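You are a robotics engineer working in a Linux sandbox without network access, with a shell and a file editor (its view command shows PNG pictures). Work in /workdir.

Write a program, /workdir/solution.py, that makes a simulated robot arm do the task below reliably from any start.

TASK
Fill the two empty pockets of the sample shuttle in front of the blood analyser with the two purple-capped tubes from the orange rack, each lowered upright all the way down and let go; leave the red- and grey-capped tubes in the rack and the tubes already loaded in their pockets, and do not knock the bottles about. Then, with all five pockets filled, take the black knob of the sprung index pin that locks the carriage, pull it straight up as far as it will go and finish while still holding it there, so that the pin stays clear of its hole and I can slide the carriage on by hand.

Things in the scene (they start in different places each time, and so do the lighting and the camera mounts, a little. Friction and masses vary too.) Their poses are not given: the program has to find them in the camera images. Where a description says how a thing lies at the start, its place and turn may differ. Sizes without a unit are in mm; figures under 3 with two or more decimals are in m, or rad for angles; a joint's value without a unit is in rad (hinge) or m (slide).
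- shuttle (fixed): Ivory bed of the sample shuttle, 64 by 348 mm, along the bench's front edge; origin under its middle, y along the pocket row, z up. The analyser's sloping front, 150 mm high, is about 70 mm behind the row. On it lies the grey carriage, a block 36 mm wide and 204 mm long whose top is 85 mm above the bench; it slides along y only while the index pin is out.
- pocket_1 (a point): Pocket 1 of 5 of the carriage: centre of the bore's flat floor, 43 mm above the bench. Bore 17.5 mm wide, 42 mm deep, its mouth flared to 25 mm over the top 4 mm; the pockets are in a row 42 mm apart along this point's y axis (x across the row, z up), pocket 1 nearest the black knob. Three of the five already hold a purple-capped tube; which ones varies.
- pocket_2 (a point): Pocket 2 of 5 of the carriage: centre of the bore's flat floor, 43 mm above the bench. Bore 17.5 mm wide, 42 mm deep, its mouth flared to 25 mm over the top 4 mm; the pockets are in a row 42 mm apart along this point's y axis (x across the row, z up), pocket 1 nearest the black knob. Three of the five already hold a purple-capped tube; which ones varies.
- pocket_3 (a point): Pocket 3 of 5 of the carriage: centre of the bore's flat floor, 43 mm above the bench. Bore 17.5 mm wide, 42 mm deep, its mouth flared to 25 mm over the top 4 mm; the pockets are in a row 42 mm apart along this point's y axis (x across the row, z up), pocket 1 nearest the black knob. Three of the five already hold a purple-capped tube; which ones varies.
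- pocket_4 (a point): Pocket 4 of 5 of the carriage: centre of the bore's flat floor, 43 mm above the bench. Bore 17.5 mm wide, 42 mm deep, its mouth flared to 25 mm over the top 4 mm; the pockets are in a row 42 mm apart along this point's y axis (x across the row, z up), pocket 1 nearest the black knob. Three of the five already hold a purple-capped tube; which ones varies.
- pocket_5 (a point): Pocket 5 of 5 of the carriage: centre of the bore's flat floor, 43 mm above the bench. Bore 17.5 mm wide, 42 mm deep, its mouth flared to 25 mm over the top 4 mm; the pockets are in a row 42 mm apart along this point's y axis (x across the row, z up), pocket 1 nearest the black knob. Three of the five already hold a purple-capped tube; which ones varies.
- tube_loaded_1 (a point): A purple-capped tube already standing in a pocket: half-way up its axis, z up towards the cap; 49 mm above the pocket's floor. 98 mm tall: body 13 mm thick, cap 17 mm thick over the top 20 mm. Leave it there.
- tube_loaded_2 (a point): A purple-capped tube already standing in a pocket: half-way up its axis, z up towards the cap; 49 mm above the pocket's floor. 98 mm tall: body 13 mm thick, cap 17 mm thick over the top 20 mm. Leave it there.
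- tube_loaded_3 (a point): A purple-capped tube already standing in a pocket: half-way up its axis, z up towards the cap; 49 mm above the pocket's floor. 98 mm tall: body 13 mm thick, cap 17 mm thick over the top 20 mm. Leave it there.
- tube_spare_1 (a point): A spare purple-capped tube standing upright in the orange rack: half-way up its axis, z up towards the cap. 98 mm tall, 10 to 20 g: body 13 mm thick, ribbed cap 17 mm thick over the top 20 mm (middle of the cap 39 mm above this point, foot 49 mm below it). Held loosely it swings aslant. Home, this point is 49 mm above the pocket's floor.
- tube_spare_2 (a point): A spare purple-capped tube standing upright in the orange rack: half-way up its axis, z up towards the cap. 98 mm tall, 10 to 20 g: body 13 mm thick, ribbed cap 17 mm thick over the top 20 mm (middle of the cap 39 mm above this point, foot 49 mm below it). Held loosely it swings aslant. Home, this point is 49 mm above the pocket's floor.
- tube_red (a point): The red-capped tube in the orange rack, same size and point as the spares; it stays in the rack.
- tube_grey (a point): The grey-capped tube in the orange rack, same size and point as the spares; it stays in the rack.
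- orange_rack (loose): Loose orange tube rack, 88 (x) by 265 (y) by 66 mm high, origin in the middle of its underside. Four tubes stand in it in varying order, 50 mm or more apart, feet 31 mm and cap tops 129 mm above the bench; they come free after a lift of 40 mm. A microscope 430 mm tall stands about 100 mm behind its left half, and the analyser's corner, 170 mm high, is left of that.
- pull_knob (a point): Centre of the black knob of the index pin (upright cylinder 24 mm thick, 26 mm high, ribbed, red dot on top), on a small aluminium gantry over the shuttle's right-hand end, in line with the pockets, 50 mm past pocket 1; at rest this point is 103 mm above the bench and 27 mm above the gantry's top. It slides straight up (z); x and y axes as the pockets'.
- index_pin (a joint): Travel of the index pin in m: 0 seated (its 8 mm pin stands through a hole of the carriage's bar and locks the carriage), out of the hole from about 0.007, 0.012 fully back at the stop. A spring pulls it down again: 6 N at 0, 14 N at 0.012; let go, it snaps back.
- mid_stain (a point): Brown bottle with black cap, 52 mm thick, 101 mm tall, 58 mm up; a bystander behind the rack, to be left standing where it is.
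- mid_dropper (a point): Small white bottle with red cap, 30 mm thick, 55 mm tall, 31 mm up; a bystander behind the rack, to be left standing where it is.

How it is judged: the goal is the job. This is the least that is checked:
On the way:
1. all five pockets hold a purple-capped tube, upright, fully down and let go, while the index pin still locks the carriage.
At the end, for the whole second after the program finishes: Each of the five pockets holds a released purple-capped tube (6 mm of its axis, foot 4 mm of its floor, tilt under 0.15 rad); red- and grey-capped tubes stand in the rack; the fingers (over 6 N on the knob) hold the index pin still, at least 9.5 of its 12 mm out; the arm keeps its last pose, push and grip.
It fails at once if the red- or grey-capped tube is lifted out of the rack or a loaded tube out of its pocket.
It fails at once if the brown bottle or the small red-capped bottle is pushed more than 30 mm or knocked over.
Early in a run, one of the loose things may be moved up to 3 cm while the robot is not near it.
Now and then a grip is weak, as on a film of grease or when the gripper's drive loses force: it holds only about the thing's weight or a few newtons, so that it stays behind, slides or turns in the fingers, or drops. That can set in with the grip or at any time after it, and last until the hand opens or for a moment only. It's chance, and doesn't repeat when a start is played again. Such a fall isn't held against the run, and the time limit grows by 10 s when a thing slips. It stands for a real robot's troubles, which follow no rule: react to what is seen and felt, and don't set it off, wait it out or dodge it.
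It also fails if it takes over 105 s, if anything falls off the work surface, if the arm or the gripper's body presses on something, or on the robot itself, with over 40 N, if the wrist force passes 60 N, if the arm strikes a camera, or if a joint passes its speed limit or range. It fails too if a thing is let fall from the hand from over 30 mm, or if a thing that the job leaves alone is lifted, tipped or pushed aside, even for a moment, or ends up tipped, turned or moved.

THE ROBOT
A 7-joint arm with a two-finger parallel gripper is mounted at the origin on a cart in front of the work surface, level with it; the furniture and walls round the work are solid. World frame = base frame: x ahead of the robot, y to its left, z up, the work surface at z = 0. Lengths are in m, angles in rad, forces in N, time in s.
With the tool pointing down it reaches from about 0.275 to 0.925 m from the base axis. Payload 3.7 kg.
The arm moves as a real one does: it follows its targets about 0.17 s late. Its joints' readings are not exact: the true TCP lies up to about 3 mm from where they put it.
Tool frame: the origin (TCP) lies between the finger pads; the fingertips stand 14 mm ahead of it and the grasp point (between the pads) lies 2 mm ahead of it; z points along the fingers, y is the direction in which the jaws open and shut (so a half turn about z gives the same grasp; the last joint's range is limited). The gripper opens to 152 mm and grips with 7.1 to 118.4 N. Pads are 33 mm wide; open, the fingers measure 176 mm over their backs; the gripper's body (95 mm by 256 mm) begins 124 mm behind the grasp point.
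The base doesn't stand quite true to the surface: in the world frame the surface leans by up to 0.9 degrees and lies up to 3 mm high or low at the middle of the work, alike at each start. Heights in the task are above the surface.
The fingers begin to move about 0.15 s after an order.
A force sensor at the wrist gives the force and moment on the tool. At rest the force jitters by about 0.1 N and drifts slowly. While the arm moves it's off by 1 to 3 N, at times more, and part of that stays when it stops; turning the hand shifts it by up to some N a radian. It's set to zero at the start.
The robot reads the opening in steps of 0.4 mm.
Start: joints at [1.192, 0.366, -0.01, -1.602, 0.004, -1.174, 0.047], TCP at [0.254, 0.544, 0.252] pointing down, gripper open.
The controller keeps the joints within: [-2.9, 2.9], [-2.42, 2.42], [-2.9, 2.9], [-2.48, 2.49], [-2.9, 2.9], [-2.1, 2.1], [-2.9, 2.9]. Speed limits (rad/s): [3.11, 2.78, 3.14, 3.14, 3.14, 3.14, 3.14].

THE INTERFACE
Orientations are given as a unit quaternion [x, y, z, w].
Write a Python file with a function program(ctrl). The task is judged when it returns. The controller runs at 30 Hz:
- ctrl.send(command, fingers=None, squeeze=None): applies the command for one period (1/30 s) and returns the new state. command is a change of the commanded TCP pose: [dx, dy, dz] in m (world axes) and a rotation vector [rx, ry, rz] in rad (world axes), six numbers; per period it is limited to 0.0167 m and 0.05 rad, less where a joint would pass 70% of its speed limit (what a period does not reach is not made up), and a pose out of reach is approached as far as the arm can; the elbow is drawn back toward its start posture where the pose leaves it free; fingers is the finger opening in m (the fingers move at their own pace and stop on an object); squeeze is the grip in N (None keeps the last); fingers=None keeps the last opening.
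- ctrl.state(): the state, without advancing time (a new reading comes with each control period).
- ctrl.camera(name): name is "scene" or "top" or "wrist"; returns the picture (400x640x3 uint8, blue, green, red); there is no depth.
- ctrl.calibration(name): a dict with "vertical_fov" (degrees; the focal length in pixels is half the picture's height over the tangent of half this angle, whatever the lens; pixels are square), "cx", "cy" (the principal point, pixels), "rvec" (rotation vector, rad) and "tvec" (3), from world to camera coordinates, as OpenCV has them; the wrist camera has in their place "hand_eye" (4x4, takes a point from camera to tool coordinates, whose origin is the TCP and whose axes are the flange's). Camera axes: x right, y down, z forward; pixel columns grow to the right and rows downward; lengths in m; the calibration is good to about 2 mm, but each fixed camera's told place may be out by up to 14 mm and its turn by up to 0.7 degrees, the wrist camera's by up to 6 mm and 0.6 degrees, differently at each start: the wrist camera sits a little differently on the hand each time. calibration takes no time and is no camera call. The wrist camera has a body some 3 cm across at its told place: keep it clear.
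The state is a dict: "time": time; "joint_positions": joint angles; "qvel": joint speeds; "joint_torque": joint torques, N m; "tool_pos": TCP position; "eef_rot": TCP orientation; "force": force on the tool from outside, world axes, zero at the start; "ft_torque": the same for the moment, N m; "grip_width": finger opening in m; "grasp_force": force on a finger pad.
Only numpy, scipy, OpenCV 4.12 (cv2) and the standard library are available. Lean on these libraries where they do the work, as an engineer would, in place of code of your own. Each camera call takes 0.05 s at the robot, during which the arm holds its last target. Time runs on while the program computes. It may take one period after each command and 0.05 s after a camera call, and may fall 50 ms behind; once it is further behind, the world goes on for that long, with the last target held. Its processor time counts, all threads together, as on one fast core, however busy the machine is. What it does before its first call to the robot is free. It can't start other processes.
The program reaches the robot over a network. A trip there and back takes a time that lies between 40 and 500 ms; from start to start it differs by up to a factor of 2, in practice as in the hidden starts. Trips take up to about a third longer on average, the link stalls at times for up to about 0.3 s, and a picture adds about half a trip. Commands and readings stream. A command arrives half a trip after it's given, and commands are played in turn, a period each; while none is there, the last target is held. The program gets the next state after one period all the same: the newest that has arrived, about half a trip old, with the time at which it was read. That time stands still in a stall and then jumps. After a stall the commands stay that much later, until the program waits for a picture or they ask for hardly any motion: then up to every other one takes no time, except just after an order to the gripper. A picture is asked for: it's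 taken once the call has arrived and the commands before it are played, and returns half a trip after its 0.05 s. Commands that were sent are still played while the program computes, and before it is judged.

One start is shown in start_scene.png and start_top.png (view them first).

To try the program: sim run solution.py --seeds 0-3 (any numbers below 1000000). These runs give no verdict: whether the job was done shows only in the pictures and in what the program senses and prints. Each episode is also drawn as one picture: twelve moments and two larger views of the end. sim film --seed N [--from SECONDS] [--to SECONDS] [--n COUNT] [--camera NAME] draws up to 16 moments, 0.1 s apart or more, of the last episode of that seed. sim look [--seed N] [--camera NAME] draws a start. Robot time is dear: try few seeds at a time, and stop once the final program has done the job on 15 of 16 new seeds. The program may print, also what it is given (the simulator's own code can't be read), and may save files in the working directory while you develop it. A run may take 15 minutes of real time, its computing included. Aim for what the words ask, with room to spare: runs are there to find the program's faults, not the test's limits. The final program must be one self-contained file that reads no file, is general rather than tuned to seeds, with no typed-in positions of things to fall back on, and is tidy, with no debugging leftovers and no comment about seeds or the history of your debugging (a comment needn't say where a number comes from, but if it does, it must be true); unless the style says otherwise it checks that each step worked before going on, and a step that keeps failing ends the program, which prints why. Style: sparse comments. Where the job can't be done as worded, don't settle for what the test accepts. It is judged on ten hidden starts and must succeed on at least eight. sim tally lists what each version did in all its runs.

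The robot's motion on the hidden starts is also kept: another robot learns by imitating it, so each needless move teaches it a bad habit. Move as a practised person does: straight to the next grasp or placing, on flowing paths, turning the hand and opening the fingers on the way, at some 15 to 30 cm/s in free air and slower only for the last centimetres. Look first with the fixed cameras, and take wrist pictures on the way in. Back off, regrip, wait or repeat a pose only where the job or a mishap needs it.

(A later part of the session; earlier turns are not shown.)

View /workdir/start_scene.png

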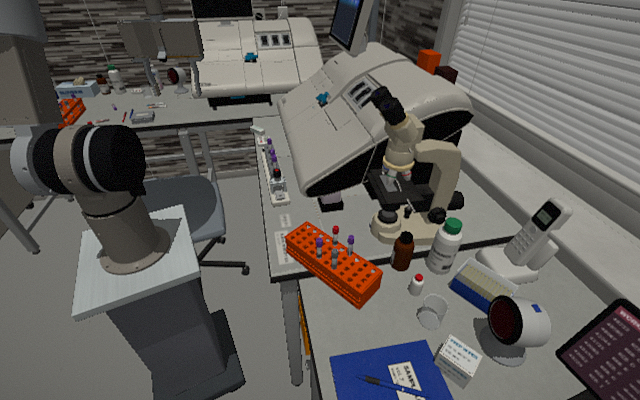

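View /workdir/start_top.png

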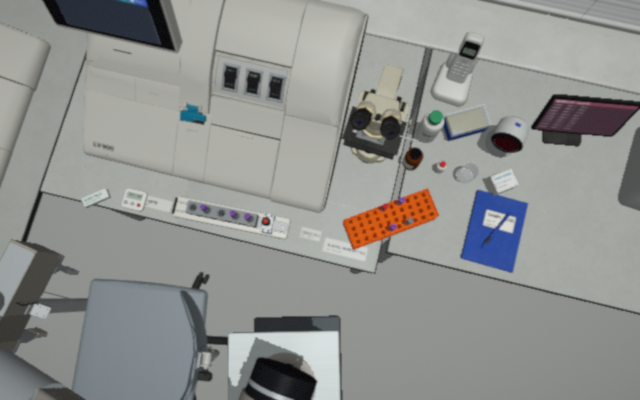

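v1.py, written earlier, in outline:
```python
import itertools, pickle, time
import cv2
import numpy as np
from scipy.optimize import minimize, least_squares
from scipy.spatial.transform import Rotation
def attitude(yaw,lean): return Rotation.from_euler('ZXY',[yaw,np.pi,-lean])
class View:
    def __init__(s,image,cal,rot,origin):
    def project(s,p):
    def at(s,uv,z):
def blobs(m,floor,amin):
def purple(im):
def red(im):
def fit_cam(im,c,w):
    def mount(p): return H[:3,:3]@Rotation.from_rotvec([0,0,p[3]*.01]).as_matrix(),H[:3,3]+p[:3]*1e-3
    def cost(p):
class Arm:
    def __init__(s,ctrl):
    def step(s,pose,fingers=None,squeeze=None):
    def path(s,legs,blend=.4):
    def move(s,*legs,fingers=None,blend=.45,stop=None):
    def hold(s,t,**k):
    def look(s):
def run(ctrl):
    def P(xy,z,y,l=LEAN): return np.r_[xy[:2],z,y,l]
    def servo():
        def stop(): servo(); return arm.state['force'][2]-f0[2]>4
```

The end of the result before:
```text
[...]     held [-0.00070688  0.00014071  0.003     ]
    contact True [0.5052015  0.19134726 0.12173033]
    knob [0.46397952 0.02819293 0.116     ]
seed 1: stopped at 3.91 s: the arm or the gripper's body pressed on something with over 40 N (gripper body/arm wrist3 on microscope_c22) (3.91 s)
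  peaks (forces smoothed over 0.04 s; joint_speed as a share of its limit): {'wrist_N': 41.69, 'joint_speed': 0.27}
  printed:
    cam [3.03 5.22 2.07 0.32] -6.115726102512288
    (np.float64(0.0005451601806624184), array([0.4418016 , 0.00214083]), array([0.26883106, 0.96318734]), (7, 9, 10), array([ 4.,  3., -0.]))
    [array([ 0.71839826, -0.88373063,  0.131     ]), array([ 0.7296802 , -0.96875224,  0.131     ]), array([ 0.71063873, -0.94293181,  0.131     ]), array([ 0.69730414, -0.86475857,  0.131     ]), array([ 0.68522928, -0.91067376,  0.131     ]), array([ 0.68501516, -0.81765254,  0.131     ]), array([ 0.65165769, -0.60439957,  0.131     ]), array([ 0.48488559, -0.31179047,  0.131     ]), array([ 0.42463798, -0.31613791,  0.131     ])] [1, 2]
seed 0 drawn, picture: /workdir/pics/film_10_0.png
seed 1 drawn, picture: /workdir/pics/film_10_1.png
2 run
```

```bash
cd /workdir; cat > show.py <<'E'
import pickle,glob,cv2,numpy as np,sys
from scipy.spatial.transform import Rotation as Ro
from v1 import attitude
np.set_printoptions(precision=1,suppress=True,linewidth=200)
def grid(ims,c): 
    ims=ims+[ims[0]*0]*(-len(ims)%c)
    return np.vstack([np.hstack(ims[i:i+c]) for i in range(0,len(ims),c)])
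f=max(glob.glob('d/r*'),key=lambda f:len(open(f,'rb').read()))
log,pics=pickle.load(open(f,'rb'));print(f)
cv2.imwrite('a.png',grid([cv2.resize(p[1][:300,255:425],None,fx=2.2,fy=2.2,interpolation=cv2.INTER_CUBIC) for p in pics],5))
for p in pics: print(p[0],(p[8]['tool_pos']-p[7]['tool_pos'])*1e3,p[8]['joint_positions'].round(2).tolist())
for i,(tag,q,tr,s) in enumerate(log):
    if tag in('insert','pull','kclose','close') and i%3==0: print(tag,round(s['time'],2),q[:3]*1e3,(s['tool_pos']-q[:3])*1e3,tr*1e3,(Ro.from_quat(s['eef_rot'])*attitude(*q[3:]).inv()).as_rotvec()*1e3,s['force'],round(s['grip_width']*1e3,1),round(s['grasp_force'],1))
E
python3 show.py
```

View /workdir/a.png

View /workdir/pics/film_10_0.png

```text
d/r179922323076.pkl
torack [ 5.2 -2.2 -5.1] [-0.28, 0.43, -0.51, -1.82, 0.57, -0.88, 1.78]
down [-1.   0.2 -4.3] [-0.43, 0.45, -0.3, -1.9, 0.53, -0.73, 1.79]
close [ 0. -0.  0.] [-0.48, 0.43, -0.23, -1.91, 0.48, -0.72, 1.83]
carry [ 1.7 13.  -1.2] [-0.02, 0.15, 0.14, -1.93, 0.27, -0.99, 1.79]
mouth [ 0.  -0.  -0.5] [0.04, 0.21, 0.07, -2.0, 0.3, -0.87, 1.73]
insert [-0.2  0.  -0.3] [0.07, 0.25, 0.03, -2.03, 0.34, -0.8, 1.68]
torack [ 6.8  0.1 -2.1] [-0.61, 0.33, -0.26, -1.9, 0.43, -0.85, 1.74]
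down [ 1.4  0.9 -1.7] [-0.69, 0.38, -0.15, -1.97, 0.45, -0.72, 1.72]
close [ 0.1 -0.2  0.6] [-0.72, 0.37, -0.11, -1.98, 0.42, -0.72, 1.74]
carry [ 3.   6.8 -1.3] [0.05, 0.16, 0.25, -1.91, 0.23, -0.95, 1.99]
mouth [-0.4 -0.2 -1. ] [0.12, 0.24, 0.15, -1.96, 0.26, -0.83, 1.92]
insert [-0.5 -0.2 -0.9] [0.21, 0.34, 0.05, -2.01, 0.34, -0.69, 1.82]
toknob [-10.7 -38.4  -3.1] [0.21, 0.24, -0.12, -2.0, 0.03, -0.91, 1.89]
toknob [ 0.6  0.3 -1.7] [0.21, 0.33, -0.11, -2.07, 0.05, -0.74, 1.89]
pull [-0.  0. -0.] [0.22, 0.32, -0.11, -2.06, 0.05, -0.77, 1.89]
close 6.35 [ 481.1 -300.   116. ] [-0.5  1.2 -3.1] [0. 0. 0.] [3.  6.8 0.6] [-2.5 -3.4 -0.6] 40.0 0.0
close 6.45 [ 481.1 -300.   116. ] [-0.6  1.2 -3. ] [0. 0. 0.] [2.9 6.8 0.6] [-2.6 -3.3 -0.9] 40.0 0.0
close 6.55 [ 481.1 -300.   116. ] [-0.3  0.7 -1.6] [0. 0. 0.] [1.3 4.9 0.1] [-3.  -4.  -0.7] 40.0 0.0
close 6.65 [ 481.1 -300.   116. ] [-0.   0.5 -0.4] [0. 0. 0.] [0.3 3.2 0. ] [-2.6 -3.6 -0.8] 29.2 0.0
close 6.75 [ 481.1 -300.   116. ] [0.2 0.5 0.3] [0. 0. 0.] [-0.1  2.1  0.3] [-2.5 -3.3 -0.6] 16.0 20.0
close 6.85 [ 481.1 -300.   116. ] [0.3 0.5 0.6] [0. 0. 0.] [-0.2  1.5  0.3] [-2.6 -3.4 -0.9] 16.0 20.0
close 6.95 [ 481.1 -300.   116. ] [0.3 0.5 0.7] [0. 0. 0.] [-0.2  1.4  0.1] [-2.9 -3.1 -0.8] 16.0 20.0
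insert 11.62 [486.  113.  184.9] [-0.1  0.3  0.8] [ 0. -0.  0.] [-1.5  0.6 -0. ] [-0.8 -4.7 -0.5] 16.0 20.0
insert 11.72 [486.  113.  184.2] [-0.2  0.3  1.5] [ 0.  -0.1  0. ] [-1.5  0.8  0. ] [-0.6 -4.8 -0.6] 16.0 20.0
insert 11.82 [486.  113.  181.7] [-0.3  0.4  3.8] [ 0.1 -0.1  0. ] [-1.4  1.1  0.1] [-0.4 -4.8 -1. ] 16.0 20.0
insert 11.93 [486.  113.  177.4] [-0.7  0.3  7.5] [ 0.1 -0.2  0. ] [-1.4  1.8  0.2] [-1.1 -4.8 -0.5] 16.0 20.0
insert 12.03 [486.  113.  172.5] [ 0.4  0.3 11.4] [ 0.2 -0.2  0. ] [-1.4 -0.1 -0.1] [-0.7 -5.3 -1. ] 16.0 20.0
insert 12.12 [486.  113.  167.5] [ 1.9  0.4 14.5] [ 0.1 -0.2  0. ] [-1.2 -2.4 -0.1] [ 0.5 -4.8  0.3] 16.0 20.0
insert 12.22 [486.  113.  162.5] [ 1.6  0.3 14.6] [-0.2 -0.3  0. ] [-1.2 -1.4 -0. ] [-0.6 -4.6 -0.4] 16.0 20.0
insert 12.32 [486.  113.  157.5] [ 0.9  0.2 14.3] [-0.4 -0.3  0. ] [-1.3 -0.1  0. ] [-0.7 -4.2 -0.7] 16.0 20.0
insert 12.43 [486.  113.  152.5] [ 0.6  0.3 14.3] [-0.5 -0.4  0. ] [-1.   0.2 -0.1] [-2.4 -3.6 12. ] 16.0 20.0
insert 12.53 [486.  113.  152.5] [ 2.9  2.  11.4] [-0.6 -0.4  0. ] [ 1.8 -4.6 -0.9] [ 1.3  0.3 29.5] 16.0 19.9
insert 12.62 [486.  113.  152.5] [3.2 2.6 7.6] [-0.6 -0.4  0. ] [ 2.4 -5.6 -0.3] [-1.2  2.2 27.7] 15.6 19.9
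insert 12.72 [486.  113.  152.5] [2.6 2.6 4.2] [-0.6 -0.4  0. ] [ 2.3 -4.3 -0. ] [-1.7  1.6 28.4] 15.6 20.0
insert 12.82 [486.  113.  152.5] [2.2 2.3 3. ] [-0.6 -0.4  0. ] [ 1.8 -3.7  0. ] [-1.9  0.9 25.9] 15.6 20.0
close 17.88 [ 417.2 -341.9  116. ] [ 0.9  1.3 -0.4] [-0.6 -0.4  0. ] [ 3.9 -0.4 -2.7] [-2.4 -3.1 -1. ] 40.0 0.0
close 17.98 [ 417.2 -341.9  116. ] [ 0.3  0.9 -0.7] [-0.6 -0.4  0. ] [ 3.   1.3 -1.5] [-2.8 -3.4 -0.3] 40.0 0.0
close 18.07 [ 417.2 -341.9  116. ] [-0.2  0.7 -1. ] [-0.6 -0.4  0. ] [ 2.6  2.6 -1.1] [-2.4 -3.4 -0.4] 39.2 0.0
close 18.18 [ 417.2 -341.9  116. ] [-0.6  0.7 -1.5] [-0.6 -0.4  0. ] [ 2.9  3.8 -0.6] [-2.3 -3.5 -0.9] 22.8 0.0
close 18.27 [ 417.2 -341.9  116. ] [-0.6  0.7 -1.7] [-0.6 -0.4  0. ] [ 2.9  4.2 -0.3] [-2.6 -3.7 -1.1] 16.0 20.0
close 18.38 [ 417.2 -341.9  116. ] [-0.6  0.5 -1. ] [-0.6 -0.4  0. ] [ 2.1  3.6 -0.1] [-2.7 -3.6 -0.6] 16.0 20.0
close 18.48 [ 417.2 -341.9  116. ] [-0.5  0.3 -0.2] [-0.6 -0.4  0. ] [ 0.9  2.5 -0.1] [-2.4 -3.8 -0.6] 16.0 13.9
insert 23.52 [505.3 191.3 185. ] [-1.  -0.3  0.6] [-0.6 -0.4  0. ] [-1.8  1.2 -0. ] [-0.7 -4.3 -0.7] 16.0 13.6
insert 23.62 [505.3 191.3 184.6] [-1.3 -0.3  0.8] [-0.4 -0.4  0. ] [-1.9  1.5  0. ] [-0.6 -4.8 -0.8] 16.0 13.6
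insert 23.71 [505.3 191.3 182.7] [-1.4 -0.2  2.5] [-0.2 -0.3  0. ] [-1.8  1.8  0.2] [-0.6 -4.9 -0.6] 16.0 13.6
insert 23.81 [505.3 191.3 179. ] [-1.8 -0.3  5.7] [ 0.  -0.3  0. ] [-1.9  2.5  0.2] [-0.4 -4.7 -0.6] 16.0 13.6
insert 23.92 [505.3 191.3 174.2] [-1.8 -0.5  9.4] [ 0.3 -0.2  0. ] [-2.   2.9  0. ] [-0.5 -5.  -0.7] 16.0 13.6
insert 24.02 [505.3 191.3 169.2] [-0.8 -0.2 12.5] [ 0.5 -0.1  0. ] [-1.8  1.6 -0.1] [-0.8 -4.5 -1. ] 16.0 13.6
insert 24.06 [505.3 191.3 164.2] [-0.2 -0.1 16.5] [ 0.6 -0.1  0. ] [-1.5  0.8 -0.1] [-0.7 -4.8 -1.2] 16.0 13.6
insert 24.06 [505.3 191.3 159.2] [-0.2 -0.1 21.5] [ 0.6 -0.1  0. ] [-1.5  0.8 -0.1] [-0.7 -4.8 -1.2] 16.0 13.6
insert 24.32 [505.3 191.3 154.2] [ 2.9  0.7 17.9] [ 0.6 -0.1  0. ] [-0.7 -1.9 -0.3] [-0.7 -4.9 -0.9] 16.0 13.6
insert 24.42 [505.3 191.3 149.2] [ 1.8  0.5 21.4] [ 0.3 -0.2  0. ] [-1.1 -0.3 -0. ] [-0.7 -5.  -0.5] 16.0 13.6
insert 24.52 [505.3 191.3 144.3] [ 1.8  0.6 25. ] [ 0.1 -0.3  0. ] [-0.8 -1.6  0.1] [-0.8 -4.9  0.2] 16.0 13.6
insert 24.61 [505.3 191.3 140.1] [ 1.7  0.5 25.8] [-0.2 -0.4  0. ] [-0.8 -1.6  0. ] [-0.  -4.5  0.1] 16.0 13.6
insert 24.72 [505.3 191.3 137.2] [ 1.3  0.3 23.1] [-0.4 -0.4  0. ] [-1.1 -0.4 -0.1] [-1.5 -4.9 -0.9] 16.0 13.6
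insert 24.82 [505.3 191.3 135.4] [ 0.9  0.2 19.6] [-0.6 -0.5  0. ] [-1.3  0.5 -0. ] [-0.8 -4.8 -1.1] 16.0 13.6
insert 24.92 [505.3 191.3 133.9] [ 0.6  0.2 16. ] [-0.7 -0.5  0. ] [-1.4  0.8 -0. ] [-0.5 -4.7 -0.9] 16.0 13.6
insert 25.02 [505.3 191.3 132.3] [ 0.3  0.1 12.8] [-0.8 -0.5  0. ] [-1.4  0.8 -0. ] [-0.5 -5.  -1. ] 16.0 13.6
insert 25.12 [505.3 191.3 130.9] [-0.   0.  10.3] [-0.8 -0.6  0. ] [-1.4  1.  -0. ] [-0.6 -4.9 -1.1] 16.0 13.6
insert 25.22 [505.3 191.3 129.4] [-0.3 -0.   8.9] [-0.8 -0.6  0. ] [-1.4  1.  -0. ] [-0.5 -4.9 -0.7] 16.0 13.6
insert 25.32 [505.3 191.3 127.9] [-0.3 -0.1  8.4] [-0.8 -0.5  0. ] [-1.4  0.6 -0. ] [-0.7 -4.7 -0.7] 16.0 13.6
insert 25.42 [505.3 191.3 126.3] [-0.4 -0.1  8.4] [-0.7 -0.5  0. ] [-1.3  0.3 -0. ] [-0.2 -4.5 -0.6] 16.0 13.6
insert 25.52 [505.3 191.3 124.9] [-0.4 -0.1  8.4] [-0.7 -0.5  0. ] [-1.3  0.2 -0. ] [-0.5 -4.8 -0.8] 16.0 13.6
insert 25.62 [505.3 191.3 123.4] [-0.5 -0.1  8.4] [-0.6 -0.5  0. ] [-1.3  0.2 -0. ] [-0.3 -4.9 -0.7] 16.0 13.6
insert 25.72 [505.3 191.3 121.9] [-0.5 -0.2  8.3] [-0.5 -0.5  0. ] [-1.3  0.3 -0. ] [-1.  -4.4 -0.4] 16.0 13.6
insert 25.82 [505.3 191.3 120.4] [-0.5 -0.1  8.3] [-0.5 -0.4  0. ] [-1.4  0.4 -0. ] [-0.9 -4.8 -0.5] 16.0 13.6
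insert 25.92 [505.3 191.3 118.9] [-0.4 -0.1  8.3] [-0.4 -0.4  0. ] [-1.4  0.4 -0. ] [-0.5 -4.6 -0.7] 16.0 13.6
insert 26.02 [505.3 191.3 117.4] [-0.4 -0.1  8.3] [-0.3 -0.4  0. ] [-1.4  0.4 -0. ] [-0.6 -4.7 -0.2] 16.0 13.6
insert 26.11 [505.3 191.3 116.1] [-0.3 -0.1  8.2] [-0.3 -0.4  0. ] [-1.4  0.4 -0. ] [-0.2 -4.9 -0.2] 16.0 13.6
insert 26.22 [505.3 191.3 115.3] [-0.2 -0.   7.4] [-0.2 -0.4  0. ] [-1.3  0.3 -0.1] [-1.  -4.6  0.2] 16.0 13.6
insert 26.31 [505.3 191.3 115.1] [0.1 0.1 6.4] [-0.2 -0.4  0. ] [-1.  -0.  -0.2] [-1.2 -5.  12.5] 15.6 20.0
insert 26.42 [505.3 191.3 115.1] [1.1 0.5 5.9] [-0.2 -0.4  0. ] [-0.  -2.2 -0.8] [-2.4 -5.4 32.1] 15.6 20.0
insert 26.52 [505.3 191.3 115.1] [1.7 0.8 5.2] [-0.2 -0.4  0. ] [ 0.6 -3.5 -0.9] [-3.4 -4.4 32.4] 15.6 19.9
insert 26.62 [505.3 191.3 115.1] [2.  1.  4.2] [-0.2 -0.4  0. ] [ 0.8 -3.9 -0.8] [-3.7 -4.6 33.2] 15.6 20.0
kclose 31.62 [464.   28.2 107. ] [0.2 0.3 0.9] [-0.2 -0.4  0. ] [-1.3  0.1  0.4] [-0.6 -5.   0.2] 50.0 0.0
kclose 31.72 [464.   28.2 107. ] [0.2 0.3 0.9] [-0.2 -0.4  0. ] [-1.2  0.   0.4] [-0.5 -4.8  0.1] 50.0 0.0
kclose 31.82 [464.   28.2 107. ] [0.2 0.3 0.9] [-0.2 -0.4  0. ] [-1.2  0.   0.5] [-0.5 -4.8  0.4] 50.0 0.0
kclose 31.82 [464.   28.2 107. ] [0.2 0.3 0.9] [-0.2 -0.4  0. ] [-1.2  0.   0.5] [-0.5 -4.8  0.4] 50.0 0.0
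kclose 32.02 [464.   28.2 107. ] [-0.2  0.4  0.8] [-0.2 -0.4  0. ] [-0.9  0.7  0.2] [-5.2 -4.1  6.6] 23.2 59.4
kclose 32.12 [464.   28.2 107. ] [-0.3  0.4  0.7] [-0.2 -0.4  0. ] [-0.9  0.8  0.2] [-4.1 -4.7  7.4] 23.2 60.0
kclose 32.22 [464.   28.2 107. ] [-0.3  0.4  0.7] [-0.2 -0.4  0. ] [-0.9  0.8  0.2] [-3.8 -4.8  7.5] 23.2 60.0
kclose 32.32 [464.   28.2 107. ] [-0.3  0.4  0.7] [-0.2 -0.4  0. ] [-0.9  0.8  0.2] [-3.9 -4.8  7.4] 23.2 60.0
pull 32.42 [464.   28.2 107. ] [-0.3  0.4  0.7] [-0.2 -0.4  0. ] [-0.9  0.7  0.2] [-4.  -4.8  7.4] 23.2 60.0
pull 32.52 [464.   28.2 107.1] [-0.3  0.4  0.6] [-0.2 -0.4  0. ] [-0.9  0.7  0.2] [-3.9 -4.7  7.4] 23.2 60.0
pull 32.62 [464.   28.2 107.5] [-0.3  0.4  0.2] [-0.2 -0.4  0. ] [-0.9  0.7  0.2] [-3.8 -4.9  7.4] 23.2 60.0
pull 32.72 [464.   28.2 108.4] [-0.3  0.4 -0.7] [-0.2 -0.4  0. ] [-0.9  0.7  0.2] [-4.  -4.8  7.3] 23.2 60.0
pull 32.82 [464.   28.2 109.6] [-0.3  0.4 -1.9] [-0.2 -0.4  0. ] [-0.9  0.7  0.7] [-3.8 -4.7  7.5] 23.2 60.0
pull 32.91 [464.   28.2 110.8] [-0.3  0.4 -3.1] [-0.2 -0.4  0. ] [-0.9  0.7  0.7] [-3.9 -4.8  7.4] 23.2 60.0
pull 33.02 [464.   28.2 112. ] [-0.3  0.5 -4.2] [-0.2 -0.4  0. ] [-1.1  0.8  1.2] [ -4.2 -11.2   9.9] 23.2 60.0
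pull 33.12 [464.   28.2 113.2] [-0.4  0.6 -5.4] [-0.2 -0.4  0. ] [-1.1  1.1  1.4] [ -1.  -11.9   9. ] 23.2 60.0
pull 33.22 [464.   28.2 114.4] [-0.5  0.6 -6.6] [-0.2 -0.4  0. ] [-1.2  1.4  1.5] [  2.3 -12.6   7.7] 23.2 59.9
pull 33.32 [464.   28.2 115.6] [-0.6  0.6 -7.8] [-0.2 -0.4  0. ] [-1.2  1.7  1.7] [  5.4 -13.6   6.4] 23.2 59.9
pull 33.42 [464.   28.2 116.8] [-0.7  0.7 -8.9] [-0.2 -0.4  0. ] [-1.3  2.   1.8] [  8.5 -14.1   4.9] 23.2 59.9
pull 33.52 [464.   28.2 118. ] [ -0.7   0.8 -10. ] [-0.2 -0.4  0. ] [-1.3  2.6  2. ] [  9.9 -14.1  -1.9] 23.2 59.9
pull 33.62 [464.   28.2 119.2] [ -0.7   0.9 -10.5] [-0.2 -0.4  0. ] [-1.2  2.7  2.1] [ 11.3 -15.5  -7.4] 23.2 59.9
pull 33.72 [464.   28.2 120.4] [ -0.7   1.  -10.5] [-0.2 -0.4  0. ] [-0.9  2.6  2.2] [ 11.5 -17.3  -8. ] 23.2 59.9
pull 33.82 [464.   28.2 121.6] [ -0.7   1.  -10.6] [-0.2 -0.4  0. ] [-0.7  2.6  2.2] [ 12.  -19.1  -8.4] 23.2 59.9
pull 33.92 [464.   28.2 122.8] [ -0.7   1.  -10.6] [-0.2 -0.4  0. ] [-0.4  2.5  2. ] [ 11.6 -17.7  -8.6] 23.2 59.9
pull 34.02 [464.   28.2 124. ] [ -0.7   1.  -10.6] [-0.2 -0.4  0. ] [-0.2  2.5  1.8] [ 11.3 -16.5  -9.6] 23.2 59.9
pull 34.12 [464.   28.2 125.2] [ -0.7   1.  -10.7] [-0.2 -0.4  0. ] [0.  2.5 1.7] [ 11.8 -16.4 -10.5] 23.2 59.9
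pull 34.22 [464.   28.2 126. ] [ -0.7   1.  -10.4] [-0.2 -0.4  0. ] [0.3 2.5 1.6] [ 11.6 -16.5 -11.6] 23.2 59.9
pull 34.31 [464.   28.2 126. ] [-0.7  1.  -9.3] [-0.2 -0.4  0. ] [0.5 2.5 1.5] [ 12.  -16.5 -12.1] 23.2 59.9
pull 34.42 [464.   28.2 126. ] [-0.7  1.  -8.2] [-0.2 -0.4  0. ] [0.7 2.5 0.9] [ 12.  -16.9 -12.6] 23.2 59.9
pull 34.52 [464.   28.2 126. ] [-0.7  1.  -7.8] [-0.2 -0.4  0. ] [0.8 2.4 0.8] [ 12.4 -16.8 -12.7] 23.2 59.9
pull 34.62 [464.   28.2 126. ] [-0.7  1.  -7.7] [-0.2 -0.4  0. ] [0.8 2.4 0.7] [ 12.4 -16.7 -12.9] 23.2 59.9
pull 34.72 [464.   28.2 126. ] [-0.7  1.  -7.6] [-0.2 -0.4  0. ] [0.8 2.5 0.7] [ 12.3 -16.9 -12.7] 23.2 59.9
pull 34.82 [464.   28.2 126. ] [-0.7  1.  -7.6] [-0.2 -0.4  0. ] [0.8 2.5 0.7] [ 12.2 -16.9 -12.9] 23.2 59.9
pull 34.92 [464.   28.2 126. ] [-0.7  1.  -7.6] [-0.2 -0.4  0. ] [0.8 2.5 0.7] [ 12.4 -16.8 -12.9] 23.2 59.9
pull 35.02 [464.   28.2 126. ] [-0.7  1.  -7.6] [-0.2 -0.4  0. ] [0.8 2.5 0.7] [ 12.4 -16.9 -13. ] 23.2 59.9
pull 35.12 [464.   28.2 126. ] [-0.7  1.  -7.6] [-0.2 -0.4  0. ] [0.8 2.5 0.7] [ 12.6 -16.8 -12.9] 23.2 59.9
pull 35.22 [464.   28.2 126. ] [-0.7  1.  -7.6] [-0.2 -0.4  0. ] [0.8 2.5 0.7] [ 12.3 -16.8 -13.1] 23.2 59.9
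pull 35.32 [464.   28.2 126. ] [-0.7  1.  -7.6] [-0.2 -0.4  0. ] [0.8 2.5 0.7] [ 12.4 -16.8 -13. ] 23.2 59.9
pull 35.42 [464.   28.2 126. ] [-0.7  1.  -7.6] [-0.2 -0.4  0. ] [0.8 2.5 0.7] [ 12.3 -16.8 -12.9] 23.2 59.9
pull 35.52 [464.   28.2 126. ] [-0.7  1.  -7.6] [-0.2 -0.4  0. ] [0.8 2.5 0.7] [ 12.3 -16.8 -12.9] 23.2 59.9
pull 35.61 [464.   28.2 126. ] [-0.7  1.  -7.6] [-0.2 -0.4  0. ] [0.8 2.5 0.7] [ 12.3 -16.9 -13. ] 23.2 59.9
```

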